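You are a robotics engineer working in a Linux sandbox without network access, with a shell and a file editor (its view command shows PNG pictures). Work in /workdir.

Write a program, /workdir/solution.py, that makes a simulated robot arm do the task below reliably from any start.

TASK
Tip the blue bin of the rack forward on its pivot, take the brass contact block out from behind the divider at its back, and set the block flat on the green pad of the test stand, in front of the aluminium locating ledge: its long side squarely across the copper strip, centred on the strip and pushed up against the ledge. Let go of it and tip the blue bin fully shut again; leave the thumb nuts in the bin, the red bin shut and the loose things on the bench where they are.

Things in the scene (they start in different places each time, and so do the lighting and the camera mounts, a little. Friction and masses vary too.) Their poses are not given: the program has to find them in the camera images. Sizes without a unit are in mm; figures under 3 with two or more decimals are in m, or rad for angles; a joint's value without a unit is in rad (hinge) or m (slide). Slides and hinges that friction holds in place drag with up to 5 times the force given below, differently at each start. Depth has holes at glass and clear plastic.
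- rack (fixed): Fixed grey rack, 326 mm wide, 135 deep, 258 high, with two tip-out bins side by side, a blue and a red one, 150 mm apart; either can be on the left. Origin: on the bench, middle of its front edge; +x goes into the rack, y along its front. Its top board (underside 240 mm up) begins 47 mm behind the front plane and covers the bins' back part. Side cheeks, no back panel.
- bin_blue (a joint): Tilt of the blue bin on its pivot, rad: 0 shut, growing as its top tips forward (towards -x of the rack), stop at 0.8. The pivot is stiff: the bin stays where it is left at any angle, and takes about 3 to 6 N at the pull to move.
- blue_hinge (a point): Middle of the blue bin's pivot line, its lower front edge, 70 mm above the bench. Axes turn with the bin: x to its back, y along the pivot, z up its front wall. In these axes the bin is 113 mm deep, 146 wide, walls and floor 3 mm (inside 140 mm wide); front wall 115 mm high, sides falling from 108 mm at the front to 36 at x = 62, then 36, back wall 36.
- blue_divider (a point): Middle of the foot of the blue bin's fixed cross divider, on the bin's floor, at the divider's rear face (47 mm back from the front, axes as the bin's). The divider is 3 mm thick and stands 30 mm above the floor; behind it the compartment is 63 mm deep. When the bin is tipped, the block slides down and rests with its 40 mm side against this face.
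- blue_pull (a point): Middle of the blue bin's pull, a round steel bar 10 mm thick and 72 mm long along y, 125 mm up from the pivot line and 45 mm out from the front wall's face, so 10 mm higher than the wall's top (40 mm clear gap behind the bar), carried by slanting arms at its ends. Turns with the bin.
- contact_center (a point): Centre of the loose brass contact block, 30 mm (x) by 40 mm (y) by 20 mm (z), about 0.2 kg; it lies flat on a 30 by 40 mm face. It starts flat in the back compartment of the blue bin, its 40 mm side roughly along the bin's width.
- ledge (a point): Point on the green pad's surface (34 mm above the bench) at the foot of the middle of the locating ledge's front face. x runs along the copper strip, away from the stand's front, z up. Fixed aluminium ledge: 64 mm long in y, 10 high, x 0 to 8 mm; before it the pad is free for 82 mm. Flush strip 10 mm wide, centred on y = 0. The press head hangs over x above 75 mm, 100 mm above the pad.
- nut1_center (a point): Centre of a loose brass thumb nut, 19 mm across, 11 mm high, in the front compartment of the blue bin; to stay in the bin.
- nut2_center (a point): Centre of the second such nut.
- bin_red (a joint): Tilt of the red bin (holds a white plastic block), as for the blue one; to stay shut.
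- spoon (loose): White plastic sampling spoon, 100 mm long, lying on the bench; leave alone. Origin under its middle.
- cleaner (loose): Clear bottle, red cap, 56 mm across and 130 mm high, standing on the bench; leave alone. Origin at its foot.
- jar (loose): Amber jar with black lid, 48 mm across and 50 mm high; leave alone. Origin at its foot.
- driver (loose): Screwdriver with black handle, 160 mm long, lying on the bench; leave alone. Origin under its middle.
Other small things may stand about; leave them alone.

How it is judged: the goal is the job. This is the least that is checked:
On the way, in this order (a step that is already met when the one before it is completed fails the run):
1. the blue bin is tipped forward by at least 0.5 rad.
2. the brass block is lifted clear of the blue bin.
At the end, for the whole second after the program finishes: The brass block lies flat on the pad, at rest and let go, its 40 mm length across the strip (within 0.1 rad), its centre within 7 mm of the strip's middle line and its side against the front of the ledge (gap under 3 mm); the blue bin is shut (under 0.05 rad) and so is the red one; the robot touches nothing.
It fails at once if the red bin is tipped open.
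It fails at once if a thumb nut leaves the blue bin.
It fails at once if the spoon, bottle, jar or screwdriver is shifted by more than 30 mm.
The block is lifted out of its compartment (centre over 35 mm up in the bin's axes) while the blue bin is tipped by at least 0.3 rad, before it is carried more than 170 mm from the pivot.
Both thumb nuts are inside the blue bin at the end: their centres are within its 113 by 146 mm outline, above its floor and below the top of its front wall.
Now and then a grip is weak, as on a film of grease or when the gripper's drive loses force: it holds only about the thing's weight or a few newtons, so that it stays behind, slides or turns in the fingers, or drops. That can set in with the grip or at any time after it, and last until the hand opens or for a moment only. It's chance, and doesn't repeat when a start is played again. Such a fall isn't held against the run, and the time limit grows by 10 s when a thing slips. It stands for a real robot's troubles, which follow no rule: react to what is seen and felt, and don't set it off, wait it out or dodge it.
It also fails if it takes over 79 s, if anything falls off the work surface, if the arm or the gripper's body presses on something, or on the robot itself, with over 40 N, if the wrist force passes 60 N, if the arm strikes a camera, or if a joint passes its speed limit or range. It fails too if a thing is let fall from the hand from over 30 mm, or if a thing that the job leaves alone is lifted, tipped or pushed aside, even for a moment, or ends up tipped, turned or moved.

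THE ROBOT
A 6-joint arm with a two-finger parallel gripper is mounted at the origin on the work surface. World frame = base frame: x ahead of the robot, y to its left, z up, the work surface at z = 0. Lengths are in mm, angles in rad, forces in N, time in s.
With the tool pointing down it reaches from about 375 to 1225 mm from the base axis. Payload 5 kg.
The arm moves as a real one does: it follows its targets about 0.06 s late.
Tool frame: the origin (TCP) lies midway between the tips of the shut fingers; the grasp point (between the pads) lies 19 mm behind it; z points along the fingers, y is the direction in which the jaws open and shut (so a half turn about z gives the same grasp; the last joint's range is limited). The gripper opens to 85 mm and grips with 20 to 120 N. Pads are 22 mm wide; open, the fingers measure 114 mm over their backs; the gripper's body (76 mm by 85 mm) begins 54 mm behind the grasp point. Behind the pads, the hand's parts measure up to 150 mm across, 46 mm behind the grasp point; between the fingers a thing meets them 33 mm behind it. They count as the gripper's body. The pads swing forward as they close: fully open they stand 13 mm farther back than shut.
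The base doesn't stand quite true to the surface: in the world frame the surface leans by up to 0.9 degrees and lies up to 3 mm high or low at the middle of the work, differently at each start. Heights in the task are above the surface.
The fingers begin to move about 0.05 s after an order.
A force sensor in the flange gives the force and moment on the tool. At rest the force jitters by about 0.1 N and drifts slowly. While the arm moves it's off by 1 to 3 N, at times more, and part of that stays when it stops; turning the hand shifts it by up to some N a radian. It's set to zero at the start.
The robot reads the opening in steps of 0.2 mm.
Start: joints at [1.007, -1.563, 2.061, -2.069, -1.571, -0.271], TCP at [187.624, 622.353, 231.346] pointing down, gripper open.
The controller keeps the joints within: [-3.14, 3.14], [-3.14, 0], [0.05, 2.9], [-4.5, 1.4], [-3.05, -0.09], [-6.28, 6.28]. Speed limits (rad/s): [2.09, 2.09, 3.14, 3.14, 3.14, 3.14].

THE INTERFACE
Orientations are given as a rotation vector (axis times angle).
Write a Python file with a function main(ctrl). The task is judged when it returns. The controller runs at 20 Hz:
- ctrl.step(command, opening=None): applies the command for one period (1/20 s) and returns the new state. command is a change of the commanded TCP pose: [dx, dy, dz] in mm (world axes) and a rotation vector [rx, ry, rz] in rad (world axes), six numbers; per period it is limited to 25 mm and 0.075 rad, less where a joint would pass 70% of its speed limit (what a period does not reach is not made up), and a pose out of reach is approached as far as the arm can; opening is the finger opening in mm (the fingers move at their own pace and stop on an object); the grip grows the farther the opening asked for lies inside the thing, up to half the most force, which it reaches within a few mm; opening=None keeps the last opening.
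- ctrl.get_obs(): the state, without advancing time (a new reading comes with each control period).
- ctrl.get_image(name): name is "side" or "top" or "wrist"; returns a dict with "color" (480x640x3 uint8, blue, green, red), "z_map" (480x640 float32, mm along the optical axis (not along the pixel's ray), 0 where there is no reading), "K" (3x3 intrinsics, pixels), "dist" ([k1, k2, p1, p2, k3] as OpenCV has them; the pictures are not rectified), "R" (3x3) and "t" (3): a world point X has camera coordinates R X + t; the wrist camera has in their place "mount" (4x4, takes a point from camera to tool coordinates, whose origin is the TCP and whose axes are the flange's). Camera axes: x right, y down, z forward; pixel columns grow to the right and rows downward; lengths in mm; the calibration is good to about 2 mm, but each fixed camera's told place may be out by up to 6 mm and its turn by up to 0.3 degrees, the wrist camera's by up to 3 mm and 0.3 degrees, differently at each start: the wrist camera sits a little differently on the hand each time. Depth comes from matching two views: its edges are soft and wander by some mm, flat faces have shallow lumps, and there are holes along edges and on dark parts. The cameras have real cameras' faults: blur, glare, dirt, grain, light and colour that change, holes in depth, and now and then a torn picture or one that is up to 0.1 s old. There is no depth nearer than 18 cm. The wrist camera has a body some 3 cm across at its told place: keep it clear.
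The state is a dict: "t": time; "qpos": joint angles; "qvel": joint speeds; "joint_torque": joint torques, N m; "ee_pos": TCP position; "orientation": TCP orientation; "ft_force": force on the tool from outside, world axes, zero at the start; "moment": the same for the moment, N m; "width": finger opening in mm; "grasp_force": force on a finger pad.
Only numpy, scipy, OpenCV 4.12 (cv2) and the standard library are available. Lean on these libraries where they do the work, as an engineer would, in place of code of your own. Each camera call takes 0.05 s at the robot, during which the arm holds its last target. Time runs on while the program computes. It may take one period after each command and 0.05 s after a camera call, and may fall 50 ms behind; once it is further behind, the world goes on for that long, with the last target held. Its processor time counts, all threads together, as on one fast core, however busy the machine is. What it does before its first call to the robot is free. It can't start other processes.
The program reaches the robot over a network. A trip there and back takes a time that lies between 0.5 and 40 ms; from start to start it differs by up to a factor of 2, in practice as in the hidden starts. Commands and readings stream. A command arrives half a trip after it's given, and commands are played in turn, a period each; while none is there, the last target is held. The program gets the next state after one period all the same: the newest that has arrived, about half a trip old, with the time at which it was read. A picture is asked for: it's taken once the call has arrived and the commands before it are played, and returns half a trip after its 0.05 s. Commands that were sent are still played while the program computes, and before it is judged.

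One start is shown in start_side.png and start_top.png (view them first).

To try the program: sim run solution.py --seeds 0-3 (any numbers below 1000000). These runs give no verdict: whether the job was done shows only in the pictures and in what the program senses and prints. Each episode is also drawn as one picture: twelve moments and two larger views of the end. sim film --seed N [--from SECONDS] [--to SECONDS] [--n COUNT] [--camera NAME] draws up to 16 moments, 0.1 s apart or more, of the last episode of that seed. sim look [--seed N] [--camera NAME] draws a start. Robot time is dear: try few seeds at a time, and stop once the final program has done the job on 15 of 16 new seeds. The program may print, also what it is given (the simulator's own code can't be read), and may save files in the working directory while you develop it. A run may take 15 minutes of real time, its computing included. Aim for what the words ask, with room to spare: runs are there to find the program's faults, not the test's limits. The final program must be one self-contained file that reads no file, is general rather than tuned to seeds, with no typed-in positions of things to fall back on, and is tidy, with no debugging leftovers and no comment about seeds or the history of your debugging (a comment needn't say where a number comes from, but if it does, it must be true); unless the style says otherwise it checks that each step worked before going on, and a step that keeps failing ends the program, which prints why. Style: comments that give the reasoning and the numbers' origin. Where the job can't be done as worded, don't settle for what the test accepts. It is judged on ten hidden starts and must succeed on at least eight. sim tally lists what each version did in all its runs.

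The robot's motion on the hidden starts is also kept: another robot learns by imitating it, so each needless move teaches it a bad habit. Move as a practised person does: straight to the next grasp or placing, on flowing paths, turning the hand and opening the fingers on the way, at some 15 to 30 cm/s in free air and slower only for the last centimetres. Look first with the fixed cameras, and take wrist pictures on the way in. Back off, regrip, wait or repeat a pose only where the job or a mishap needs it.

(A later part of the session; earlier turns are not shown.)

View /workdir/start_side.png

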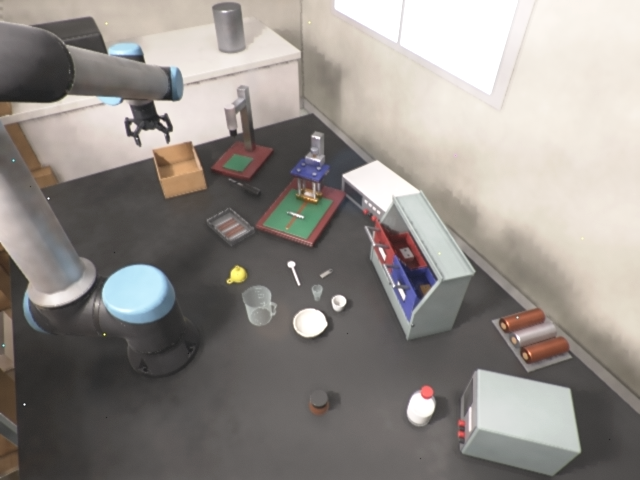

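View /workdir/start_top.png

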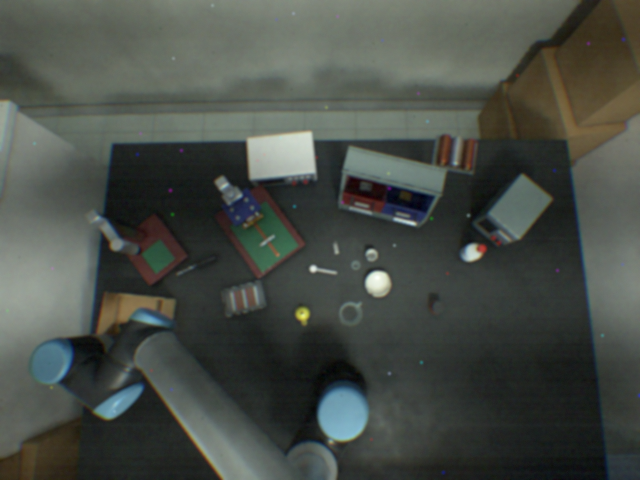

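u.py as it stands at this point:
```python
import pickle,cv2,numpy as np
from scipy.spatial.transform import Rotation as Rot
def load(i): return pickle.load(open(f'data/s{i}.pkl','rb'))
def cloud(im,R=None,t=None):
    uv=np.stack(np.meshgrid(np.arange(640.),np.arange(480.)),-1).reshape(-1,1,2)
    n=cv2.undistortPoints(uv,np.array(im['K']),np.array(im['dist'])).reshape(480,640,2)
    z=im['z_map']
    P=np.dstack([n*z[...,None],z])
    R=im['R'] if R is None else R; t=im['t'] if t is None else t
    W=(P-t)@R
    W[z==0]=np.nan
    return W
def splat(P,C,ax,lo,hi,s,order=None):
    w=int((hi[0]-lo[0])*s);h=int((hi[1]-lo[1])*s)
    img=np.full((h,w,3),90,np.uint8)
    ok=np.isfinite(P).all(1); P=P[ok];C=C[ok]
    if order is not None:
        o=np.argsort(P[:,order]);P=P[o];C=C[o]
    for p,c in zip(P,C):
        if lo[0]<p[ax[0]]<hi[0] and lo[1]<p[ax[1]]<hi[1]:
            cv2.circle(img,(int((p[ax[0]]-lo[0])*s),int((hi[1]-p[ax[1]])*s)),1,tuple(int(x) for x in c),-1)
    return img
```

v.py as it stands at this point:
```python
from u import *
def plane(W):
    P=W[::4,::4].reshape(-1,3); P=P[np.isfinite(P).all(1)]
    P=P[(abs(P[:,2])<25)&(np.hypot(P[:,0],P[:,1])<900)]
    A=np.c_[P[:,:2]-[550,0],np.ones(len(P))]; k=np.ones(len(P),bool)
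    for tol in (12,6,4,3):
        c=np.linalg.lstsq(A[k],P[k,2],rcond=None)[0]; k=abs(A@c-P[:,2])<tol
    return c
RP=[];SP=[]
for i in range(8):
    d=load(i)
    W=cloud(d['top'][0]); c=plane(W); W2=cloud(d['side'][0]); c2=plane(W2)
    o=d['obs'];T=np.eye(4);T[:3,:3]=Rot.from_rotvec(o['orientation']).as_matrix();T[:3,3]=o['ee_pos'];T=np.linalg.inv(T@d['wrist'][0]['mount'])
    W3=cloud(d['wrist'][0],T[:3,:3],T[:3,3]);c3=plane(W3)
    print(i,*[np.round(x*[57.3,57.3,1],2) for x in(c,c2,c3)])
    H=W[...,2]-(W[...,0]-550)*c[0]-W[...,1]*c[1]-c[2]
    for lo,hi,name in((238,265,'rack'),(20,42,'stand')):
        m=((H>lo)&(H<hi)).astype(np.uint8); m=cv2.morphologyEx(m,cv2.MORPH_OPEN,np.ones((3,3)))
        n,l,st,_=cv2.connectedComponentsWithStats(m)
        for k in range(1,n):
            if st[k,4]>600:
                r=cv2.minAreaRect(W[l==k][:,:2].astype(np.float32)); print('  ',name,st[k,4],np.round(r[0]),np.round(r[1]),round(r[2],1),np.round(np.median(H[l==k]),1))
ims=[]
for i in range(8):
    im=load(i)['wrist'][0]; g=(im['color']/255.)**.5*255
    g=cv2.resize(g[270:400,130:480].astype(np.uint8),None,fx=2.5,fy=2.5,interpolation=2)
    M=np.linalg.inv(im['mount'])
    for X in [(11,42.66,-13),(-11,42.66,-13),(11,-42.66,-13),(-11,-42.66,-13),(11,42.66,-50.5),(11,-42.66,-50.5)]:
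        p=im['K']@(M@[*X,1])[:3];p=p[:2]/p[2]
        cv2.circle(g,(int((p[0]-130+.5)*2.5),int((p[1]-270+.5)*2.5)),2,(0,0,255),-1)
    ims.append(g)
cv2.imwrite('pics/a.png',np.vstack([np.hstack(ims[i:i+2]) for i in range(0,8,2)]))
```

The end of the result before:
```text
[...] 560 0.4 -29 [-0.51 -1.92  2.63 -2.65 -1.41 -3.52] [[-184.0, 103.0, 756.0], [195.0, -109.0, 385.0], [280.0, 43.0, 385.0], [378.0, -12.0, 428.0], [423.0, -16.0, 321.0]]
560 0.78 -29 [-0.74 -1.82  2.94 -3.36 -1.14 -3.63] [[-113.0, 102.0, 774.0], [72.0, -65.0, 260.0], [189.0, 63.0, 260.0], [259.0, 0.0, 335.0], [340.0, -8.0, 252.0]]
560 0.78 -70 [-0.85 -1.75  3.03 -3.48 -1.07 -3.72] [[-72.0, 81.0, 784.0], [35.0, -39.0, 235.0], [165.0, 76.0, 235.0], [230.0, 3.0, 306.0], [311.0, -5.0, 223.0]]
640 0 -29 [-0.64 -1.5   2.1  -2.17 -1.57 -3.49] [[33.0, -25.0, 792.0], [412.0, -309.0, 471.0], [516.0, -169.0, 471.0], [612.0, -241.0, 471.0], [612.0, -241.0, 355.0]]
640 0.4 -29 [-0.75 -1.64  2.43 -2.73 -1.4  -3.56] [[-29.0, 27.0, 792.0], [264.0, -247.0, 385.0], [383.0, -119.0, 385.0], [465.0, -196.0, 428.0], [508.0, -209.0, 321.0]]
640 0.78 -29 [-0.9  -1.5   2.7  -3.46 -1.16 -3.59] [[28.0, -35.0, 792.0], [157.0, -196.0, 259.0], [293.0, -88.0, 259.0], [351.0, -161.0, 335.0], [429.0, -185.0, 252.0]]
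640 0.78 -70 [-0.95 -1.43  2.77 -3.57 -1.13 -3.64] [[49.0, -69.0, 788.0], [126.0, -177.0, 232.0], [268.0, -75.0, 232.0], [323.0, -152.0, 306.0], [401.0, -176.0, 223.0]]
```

```bash
cd /workdir; cat > base.py <<'E'
import cv2
import numpy as np
from scipy.spatial.transform import Rotation

cv2.setNumThreads(1)
DT = 0.05
LEVER = 220.0
ACCEL = 700.0

class Failure(Exception):
    pass

def frame(origin=(0, 0, 0), yaw=0.0, tilt=0.0):
    """Frame turned by yaw about z, with its z axis then tipped towards -x by tilt."""
    T = np.eye(4)
    T[:3, :3] = Rotation.from_euler("ZY", [yaw, -tilt]).as_matrix()
    T[:3, 3] = origin
    return T

def hand(origin, yaw=0.0, tilt=0.0):
    return frame(origin, yaw, tilt) @ np.diag([-1.0, 1.0, -1.0, 1.0])

def apply(T, points):
    return np.asarray(points, float) @ T[:3, :3].T + T[:3, 3]

inv = np.linalg.inv

def pose_of(obs):
    T = np.eye(4)
    T[:3, :3] = Rotation.from_rotvec(obs["orientation"]).as_matrix()
    T[:3, 3] = obs["ee_pos"]
    return T

class Arm:
    def __init__(self, ctrl):
        self.ctrl = ctrl
        self.obs = ctrl.get_obs()
        self.target = pose_of(self.obs)
    def step(self, T, opening=None):
        turn = Rotation.from_matrix(T[:3, :3] @ self.target[:3, :3].T).as_rotvec()
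        self.obs = self.ctrl.step(np.r_[T[:3, 3] - self.target[:3, 3], turn], opening)
        self.target = T
    def hold(self, n, opening=None):
        for _ in range(n): self.step(self.target, opening)
    def move(self, *legs, opening=None):
        for T in plan(self.target, legs):
            self.step(T, opening)

def plan(start, legs):
    R0 = Rotation.from_matrix(start[:3, :3])
    def flat(T):
        return np.r_[T[:3, 3], LEVER * (Rotation.from_matrix(T[:3, :3]) * R0.inv()).as_rotvec()]
    knots = np.array([flat(start)] + [flat(leg[0]) for leg in legs])
    lengths = np.maximum(np.linalg.norm(np.diff(knots, axis=0), axis=1), 1e-6)
    heads = np.diff(knots, axis=0) / lengths[:, None]
    pts, top, here = [knots[:1]], [[0.0]], knots[0]
    for i, (_, speed, *rest) in enumerate(legs):
        last = i == len(legs) - 1
        r = 0.0 if last else min(rest[0] if rest else 0.0, 0.6*lengths[i], np.linalg.norm(knots[i+1]-here), 0.6*lengths[i + 1])
        end = knots[i + 1] - r * heads[i]
        n = int(np.linalg.norm(end - here)) + 2
        pts.append(np.linspace(here, end, n)[1:]); top.append(np.full(n - 1, speed))
        here = end
        if r > 0:
            here = knots[i + 1] + r * heads[i + 1]
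            u = np.linspace(0, 1, int(2 * r) + 3)[1:, None]
            pts.append((1 - u) ** 2 * end + 2 * u * (1 - u) * knots[i + 1] + u ** 2 * here)
            bend = np.linalg.norm(heads[i + 1] - heads[i]) + 1e-6
            top.append(np.minimum(speed + (legs[i + 1][1] - speed) * u[:, 0], np.sqrt(2 * r * ACCEL / bend)))
    pts, v = np.vstack(pts), np.concatenate(top)
    s = np.r_[0, np.cumsum(np.linalg.norm(np.diff(pts, axis=0), axis=1))]
    v[-1] = 0
    e = v ** 2
    e = np.minimum.accumulate(e - 2 * ACCEL * s) + 2 * ACCEL * s
    e = np.minimum.accumulate((e + 2 * ACCEL * s)[::-1])[::-1] - 2 * ACCEL * s
    v = np.sqrt(np.maximum(e, 0))
    t = np.r_[0, np.cumsum(2 * np.diff(s) / np.maximum(v[1:] + v[:-1], 1.0))]
    ticks = np.linspace(0, t[-1], int(t[-1] / DT) + 2)[1:]
    x = np.column_stack([np.interp(ticks, t, c) for c in pts.T])
    poses = np.tile(np.eye(4), (len(x), 1, 1))
    poses[:, :3, 3] = x[:, :3]
    poses[:, :3, :3] = (Rotation.from_rotvec(x[:, 3:] / LEVER) * R0).as_matrix()
    return poses

class View:
    def __init__(self, image, tool=None, mount=None):
        self.color, self.depth = image["color"], image["z_map"]
        self.K, self.dist = np.asarray(image["K"], float), np.asarray(image["dist"], float)
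        self.tool = tool
        if tool is None:
            T = np.eye(4)
            T[:3, :3], T[:3, 3] = image["R"], image["t"]
            self.pose = inv(T)
        else:
            self.pose = tool @ (image["mount"] if mount is None else mount)
    def cloud(self, stride=1):
        v, u = np.mgrid[0:480:stride, 0:640:stride]
        rays = cv2.undistortPoints(np.dstack([u, v]).reshape(-1, 1, 2).astype(np.float32), self.K, self.dist).reshape(*u.shape, 2)
        z = self.depth[::stride, ::stride]
        z = np.where(z > 0, z, np.nan)[..., None]
        return apply(self.pose, np.dstack([rays * z, z]))
    def project(self, points):
        P = apply(inv(self.pose), points)
        return cv2.projectPoints(P.reshape(-1, 3), np.zeros(3), np.zeros(3), self.K, self.dist)[0].reshape(*P.shape[:-1], 2)

def fit_bench(points):
    P = points.reshape(-1, 3)
    P = P[(np.abs(P[:, 2]) < 25) & (np.hypot(P[:, 0], P[:, 1]) < 900)]
    A, keep = np.c_[P[:, :2], np.ones(len(P))], np.ones(len(P), bool)
    for tol in (12, 6, 4, 3):
        c = np.linalg.lstsq(A[keep], P[keep, 2], rcond=None)[0]
        keep = np.abs(A @ c - P[:, 2]) < tol
    T = np.eye(4)
    T[:3, :3] = Rotation.from_rotvec([c[1], -c[0], 0]).as_matrix()
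    T[2, 3] = c[2]
    return T

def find_slab(P, low, high, size):
    mask = ((P[..., 2] > low) & (P[..., 2] < high) & (np.hypot(P[..., 0], P[..., 1]) < 1225)).astype(np.uint8)
    mask = cv2.morphologyEx(mask, cv2.MORPH_OPEN, np.ones((3, 3)))
    count, labels, stats, _ = cv2.connectedComponentsWithStats(mask)
    best = (40.0, None, None)
    for k in np.flatnonzero(stats[1:, 4] > 500) + 1:
        centre, (a, b), angle = cv2.minAreaRect(P[labels == k][:, :2].astype(np.float32))
        for sides, yaw in (((a, b), angle), ((b, a), angle + 90)):
            miss = np.abs(np.subtract(sides, size)).sum()
            if miss < best[0]:
                best = (miss, centre, np.radians(yaw))
    if best[1] is None:
        raise Failure("no slab")
    _, centre, yaw = best
    if np.dot(centre, [np.cos(yaw), np.sin(yaw)]) < 0:
        yaw += np.pi
    return frame([*centre, 0], yaw)

def survey(view):
    W = view.cloud()
    bench = fit_bench(W[::4, ::4])
    P = apply(inv(bench), W)
    rack = bench @ find_slab(P, 238, 265, (96, 322)) @ frame([-91, 0, 0])
    stand = bench @ find_slab(P, 20, 42, (303, 225))
    Q = apply(inv(rack), W); c = view.color.astype(float)
    blue = []
    for y in (-75, 75):
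        m = (np.abs(Q[..., 0] - 40) < 60) & (np.abs(Q[..., 1] - y) < 60) & (np.abs(Q[..., 2] - 125) < 60)
        blue.append(np.median((c[m, 0] - c[m, 2]) / (c[m].sum(1) + 10)))
    print('blue', blue)
    return bench, rack, stand, (-75, 75)[int(np.argmax(blue))]
E
cat > ex1.py <<'E'
import pickle
def main(ctrl):
    arm=Arm(ctrl); log={}
    def snap(n,cam='wrist'):
        im=ctrl.get_image(cam); o=ctrl.get_obs(); log[n]=(im,pose_of(o),o)
        print(n,round(o['t'],2),'err',np.round(pose_of(o)[:3,3]-arm.target[:3,3],2),o['qpos'].round(2),o['ft_force'].round(1),o['width'])
    snap('top','top'); snap('start')
    bench,rack,stand,y=survey(View(log['top'][0]))
    log['est']=(bench,rack,stand,y)
    arm.move((stand@hand([-110,0,260],0,-.08),280,60),(stand@hand([-70,0,150],0,-.08),250),opening=40)
    arm.hold(3); snap('stand')
    arm.move((rack@hand([-130,150,290],0,.3),250,60),(rack@hand([-55,y,235],0,.4),250),opening=0)
    arm.hold(3); snap('rack'); snap('side','side')
    pickle.dump(log,open(f'data/e_{int(abs(log["top"][0]["t"][0])*1e4)}.pkl','wb'))
E
cat base.py ex1.py > dev.py; sim run dev.py --seeds 0-5; i=0; for k in 266474 487729 142420 384700 378938 328654; do mv data/e_$k.pkl data/e$i.pkl; i=$((i+1)); done
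cat > v.py <<'E'
from u import *
L=[pickle.load(open(f'data/e{i}.pkl','rb')) for i in range(6)]
for n in ['stand','rack']:
    ims=[l[n][0]['color'] for l in L]
    cv2.imwrite(f'pics/{n}.png',np.vstack([np.hstack(ims[:3]),np.hstack(ims[3:])]))
E
python3 v.py; ls pics
```

View /workdir/pics/stand.png

View /workdir/pics/rack.png

```text
seed 0: ran (7.62 s, 0.07 s of it while the program computed)
  peaks (forces smoothed over 0.04 s; joint_speed as a share of its limit): {'wrist_N': 1.77, 'joint_speed': 0.41}
  printed:
    top 0.06 err [-0.    0.01  0.01] [ 1.01 -1.56  2.06 -2.07 -1.57 -0.27] [ 0.1  0.  -0. ] 85.32000000000001
    start 0.11 err [0.01 0.   0.02] [ 1.01 -1.56  2.06 -2.07 -1.57 -0.27] [-0.1  0.1 -0. ] 85.32000000000001
    blue [np.float64(-0.22115384615384615), np.float64(0.20063083372884039)]
    stand 3.9 err [-0.    0.01 -0.04] [ 0.2  -1.51  2.15 -2.14 -1.6  -3.64] [ -7.9 -15.2   0.4] 39.96
    rack 6.26 err [-0.01 -0.03 -0.06] [-0.35 -1.82  2.41 -2.56 -1.53 -3.22] [-9.6 -7.2 -3.7] 0.0
    side 6.32 err [-0.   -0.02 -0.02] [-0.35 -1.82  2.41 -2.56 -1.53 -3.22] [-9.5 -7.2 -3.7] 0.0
seed 1: ran (8.07 s, 0.06 s of it while the program computed)
  peaks (forces smoothed over 0.04 s; joint_speed as a share of its limit): {'wrist_N': 1.81, 'joint_speed': 0.4}
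  printed:
    top 0.05 err [-0.  0.  0.] [ 1.01 -1.56  2.06 -2.07 -1.57 -0.27] [-0.   0.   0.2] 85.32000000000001
    start 0.11 err [ 0.01 -0.01  0.01] [ 1.01 -1.56  2.06 -2.07 -1.57 -0.27] [ 0.2 -0.1  0. ] 85.32000000000001
    blue [np.float64(0.2463768115942029), np.float64(-0.1895424836601307)]
    stand 3.97 err [-0.02 -0.   -0.1 ] [ 0.17 -1.47  2.12 -2.14 -1.61 -3.72] [-3.8 11.2 -0.2] 39.96
    rack 6.72 err [-0.01 -0.06 -0.03] [-0.67 -1.83  2.41 -2.48 -1.37 -3.66] [-1.1  9.7  1.3] 0.0
    side 6.78 err [ 0.   -0.03 -0.  ] [-0.67 -1.83  2.41 -2.48 -1.37 -3.66] [-1.1  9.8  1.1] 0.0
seed 2: ran (8.3 s, 0.07 s of it while the program computed)
  peaks (forces smoothed over 0.04 s; joint_speed as a share of its limit): {'wrist_N': 1.89, 'joint_speed': 0.41}
  printed:
    top 0.06 err [-0.  0.  0.] [ 1.01 -1.56  2.06 -2.07 -1.57 -0.27] [-0.  -0.3 -0. ] 85.32000000000001
    start 0.11 err [ 0.01 -0.01  0.01] [ 1.01 -1.56  2.06 -2.07 -1.57 -0.27] [-0.1 -0.2  0.1] 85.32000000000001
    blue [np.float64(0.22845675487023287), np.float64(-0.264)]
    stand 4.03 err [-0.01  0.01 -0.05] [ 0.11 -1.59  2.22 -2.14 -1.61 -3.81] [-2.9  2.5  0.2] 39.96
    rack 6.94 err [-0.01 -0.06 -0.03] [-0.8  -1.84  2.4  -2.49 -1.37 -3.6 ] [-1.   3.2  0.3] 0.0
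    side 7.0 err [ 0.   -0.01 -0.02] [-0.8  -1.84  2.4  -2.49 -1.37 -3.6 ] [-1.   3.1  0.2] 0.0
seed 3: ran (8.41 s, 0.07 s of it while the program computed)
  peaks (forces smoothed over 0.04 s; joint_speed as a share of its limit): {'wrist_N': 1.83, 'joint_speed': 0.4}
  printed:
    top 0.06 err [ 0.01 -0.01 -0.  ] [ 1.01 -1.56  2.06 -2.07 -1.57 -0.27] [-0.1 -0.1 -0.1] 85.32000000000001
    start 0.12 err [ 0.01 -0.    0.  ] [ 1.01 -1.56  2.06 -2.07 -1.57 -0.27] [-0.2 -0.  -0. ] 85.32000000000001
    blue [np.float64(0.2824858757062147), np.float64(-0.289814562312517)]
    stand 4.04 err [ 0.   -0.01 -0.08] [ 0.13 -1.53  2.18 -2.17 -1.62 -3.78] [-2.8 -2.   0. ] 39.96
    rack 7.05 err [-0.   -0.07 -0.02] [-0.87 -1.84  2.41 -2.47 -1.32 -3.77] [-2.6 -0.1 -0.8] 0.0
    side 7.11 err [ 0.   -0.04 -0.02] [-0.87 -1.84  2.41 -2.47 -1.32 -3.77] [-2.7 -0.2 -0.9] 0.0
seed 4: ran (8.42 s, 0.07 s of it while the program computed)
  peaks (forces smoothed over 0.04 s; joint_speed as a share of its limit): {'wrist_N': 1.86, 'joint_speed': 0.41}
  printed:
    top 0.06 err [0.   0.   0.01] [ 1.01 -1.56  2.06 -2.07 -1.57 -0.27] [-0.   0.1  0.1] 85.32000000000001
    start 0.12 err [0.   0.   0.01] [ 1.01 -1.56  2.06 -2.07 -1.57 -0.27] [ 0.  -0.1 -0.1] 85.32000000000001
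    blue [np.float64(0.18888888888888888), np.float64(-0.27439024390243905)]
    stand 4.05 err [-0.01  0.01 -0.07] [ 0.16 -1.54  2.2  -2.16 -1.62 -3.85] [ 8.2  3.5 -0.4] 39.96
    rack 7.07 err [-0.01 -0.06 -0.01] [-0.7  -1.78  2.38 -2.54 -1.43 -3.51] [ 5.1 -0.7  1.2] 0.0
    side 7.12 err [ 0.   -0.03 -0.01] [-0.7  -1.78  2.38 -2.54 -1.43 -3.51] [ 5.2 -0.7  1. ] 0.0
seed 5: ran (7.61 s, 0.07 s of it while the program computed)
  peaks (forces smoothed over 0.04 s; joint_speed as a share of its limit): {'wrist_N': 1.8, 'joint_speed': 0.41}
  printed:
    top 0.06 err [ 0.01 -0.    0.01] [ 1.01 -1.56  2.06 -2.07 -1.57 -0.27] [-0.  -0.1 -0. ] 85.32000000000001
    start 0.12 err [ 0.01 -0.    0.01] [ 1.01 -1.56  2.06 -2.07 -1.57 -0.27] [ 0.1  0.  -0.1] 85.32000000000001
    blue [np.float64(-0.14863515666489646), np.float64(0.23697238385517688)]
    stand 3.89 err [-0.02 -0.01 -0.09] [ 0.2  -1.55  2.22 -2.17 -1.6  -3.65] [ 0.6 -6.6  0.3] 39.96
    rack 6.25 err [ 0.01 -0.05 -0.07] [-0.36 -1.76  2.39 -2.59 -1.51 -3.24] [-4.2 -4.1 -1.7] 0.0
    side 6.31 err [ 0.01 -0.03 -0.01] [-0.36 -1.76  2.39 -2.59 -1.51 -3.24] [-4.2 -4.  -1.7] 0.0
seed 0 drawn, picture: /workdir/pics/film_14_0.png
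seed 1 drawn, picture: /workdir/pics/film_14_1.png
seed 2 drawn, picture: /workdir/pics/film_14_2.png
seed 3 drawn, picture: /workdir/pics/film_14_3.png
seed 4 drawn, picture: /workdir/pics/film_14_4.png
seed 5 drawn, picture: /workdir/pics/film_14_5.png
6 run
a.png
b.png
film_14_0.png
film_14_1.png
film_14_2.png
film_14_3.png
film_14_4.png
film_14_5.png
rack.png
sideA.png
sideB.png
stand.png
topA.png
topB.png
w.png
```

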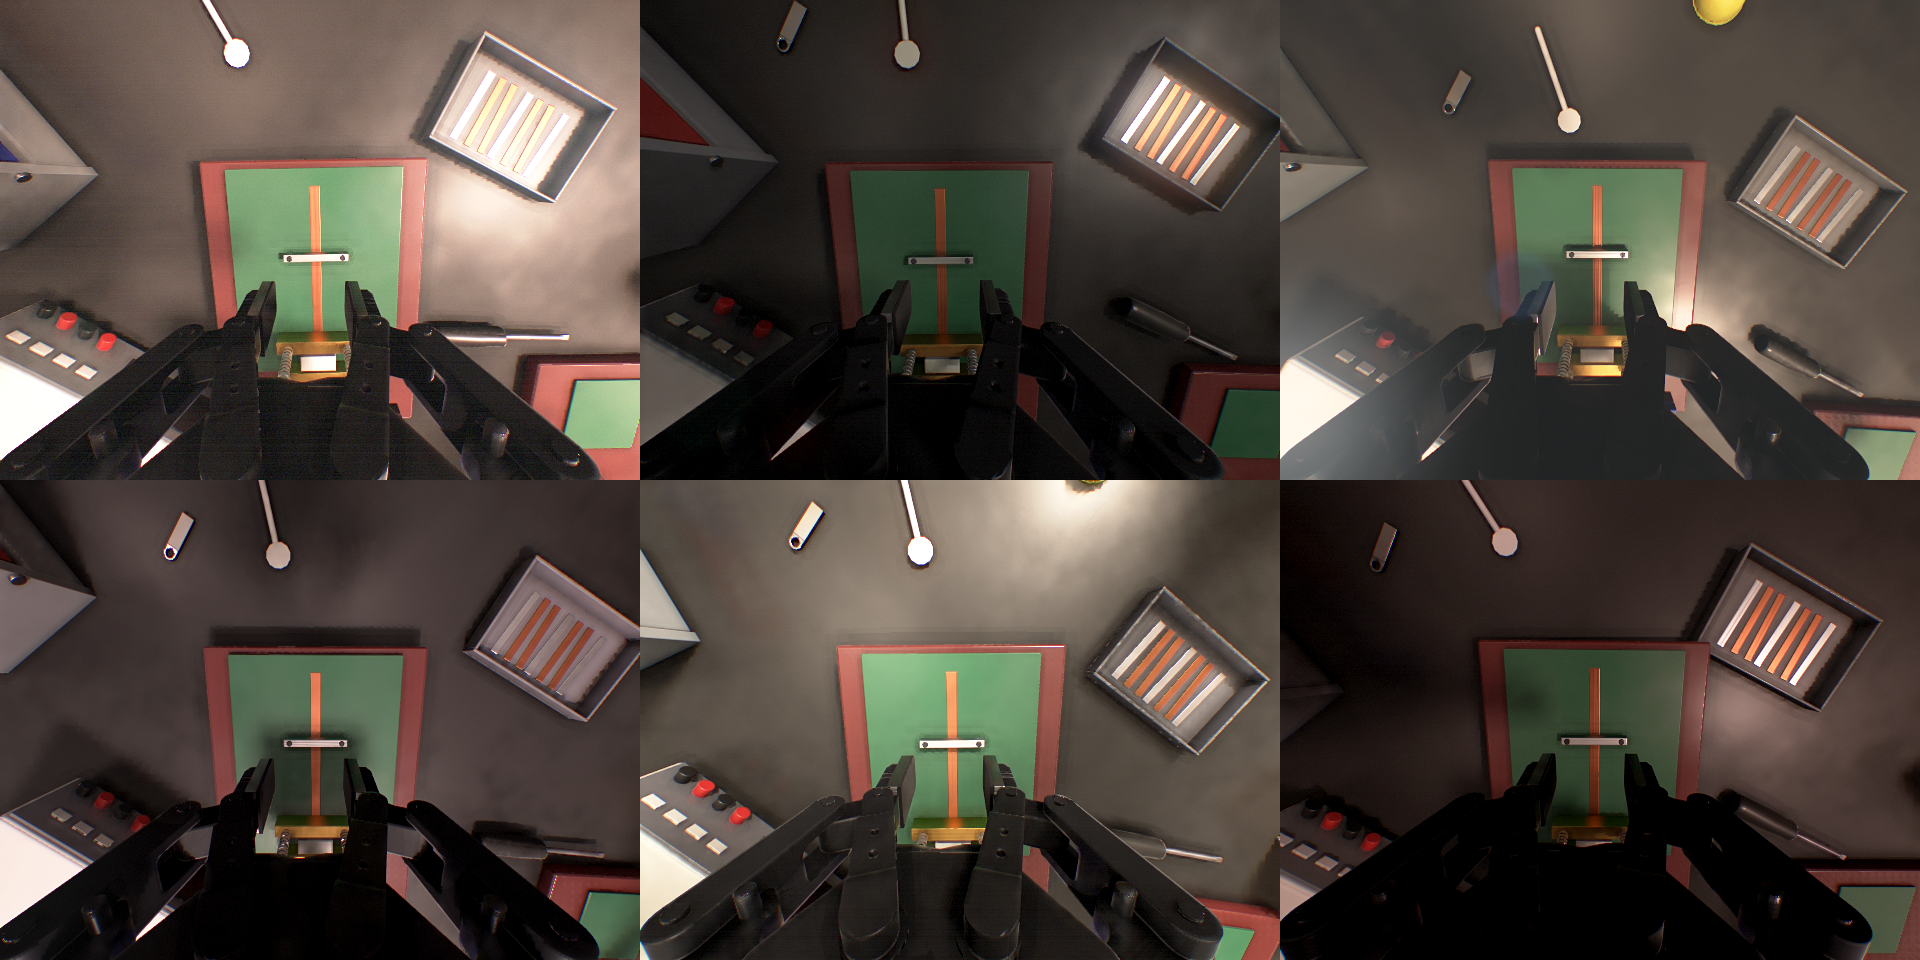

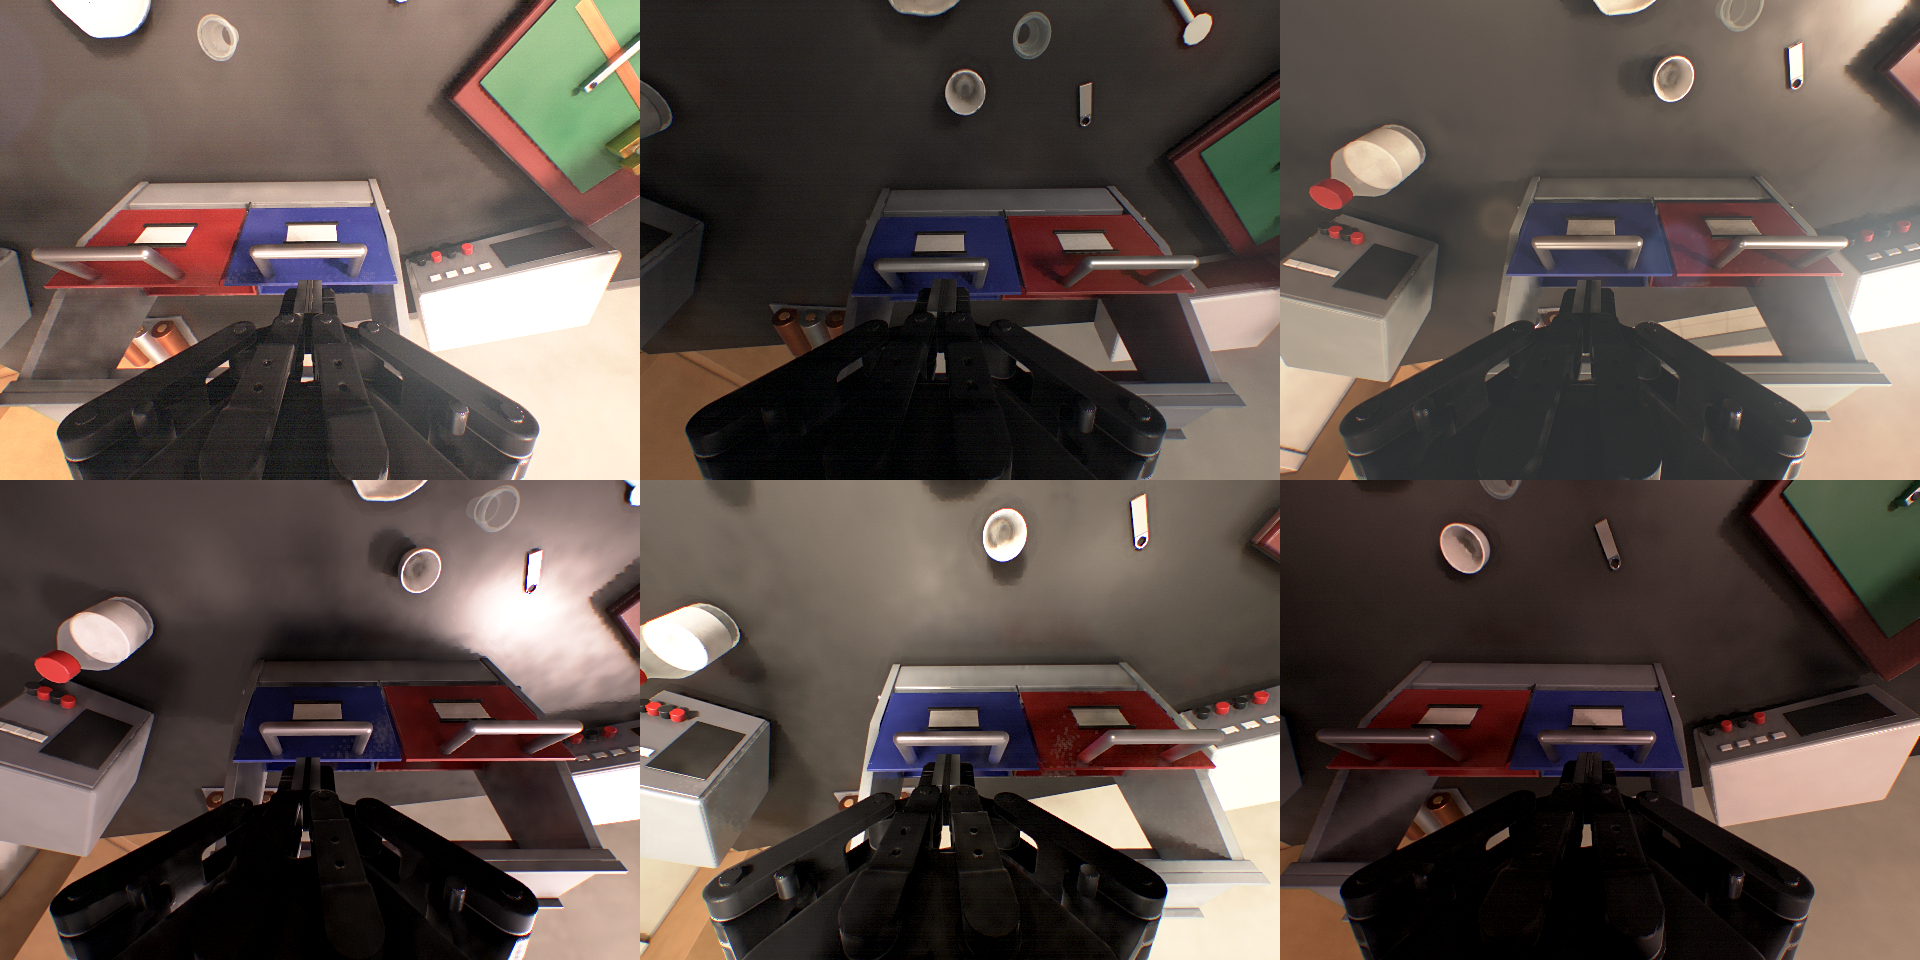

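```bash
cd /workdir; cat > v.py <<'E'
from u import *
from base import *
L=[pickle.load(open(f'data/e{i}.pkl','rb')) for i in range(6)]
rows=[]
for i in (0,5):
    l=L[i];bench,rack,stand,y=l['est']
    v=View(l['rack'][0],l['rack'][1]);P=apply(inv(rack),v.cloud())
    c=cv2.applyColorMap(np.clip((np.nan_to_num(P[...,0])+20)/40*255,0,255).astype(np.uint8),cv2.COLORMAP_TURBO);c[np.isnan(P[...,0])]=255
    m=abs(P[...,1]-y)<60
    s=splat(P[m],v.color[m],(0,2),(-100,-20),(140,220),2)
    v2=View(l['stand'][0],l['stand'][1]);P=apply(inv(stand),v2.cloud())
    c2=cv2.applyColorMap(np.clip((np.nan_to_num(P[...,2])-25)/25*255,0,255).astype(np.uint8),cv2.COLORMAP_TURBO);c2[np.isnan(P[...,0])]=255
    rows.append(np.hstack([c,s,c2]))
cv2.imwrite('pics/a.png',np.vstack(rows))
def ortho(v,F,ax,xr,yr,s):
    a,b=np.meshgrid(np.arange(*xr,1/s),np.arange(*yr,1/s)); P=ax(a,b)
    uv=v.project(apply(F,P)).astype(np.float32)
    im=cv2.remap(v.color,uv[...,0],uv[...,1],cv2.INTER_CUBIC); im=((im/255.)**.6*255).astype(np.uint8)
    for k in range(-200,260,20):
        cv2.putText(im,str(k),(int((k-xr[0])*s),12),0,.35,(0,255,255)); cv2.line(im,(int((k-xr[0])*s),0),(int((k-xr[0])*s),20),(0,255,255))
        cv2.putText(im,str(k),(0,int((k-yr[0])*s)),0,.35,(0,255,255)); cv2.line(im,(0,int((k-yr[0])*s)),(30,int((k-yr[0])*s)),(0,255,255))
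    return im
rows=[]
for i in (0,4):
    l=L[i];bench,rack,stand,y=l['est']
    a=ortho(View(l['rack'][0],l['rack'][1]),rack,lambda a,b:np.dstack([0*a,a,b]),(-180,180),(-10,200),3)
    b=ortho(View(l['stand'][0],l['stand'][1]),stand,lambda a,b:np.dstack([b,a,0*a+34]),(-125,125),(-165,45),3)
    rows.append(np.hstack([a,b]))
cv2.imwrite('pics/b.png',np.vstack(rows))
E
python3 v.py
```

View /workdir/pics/a.png

View /workdir/pics/b.png

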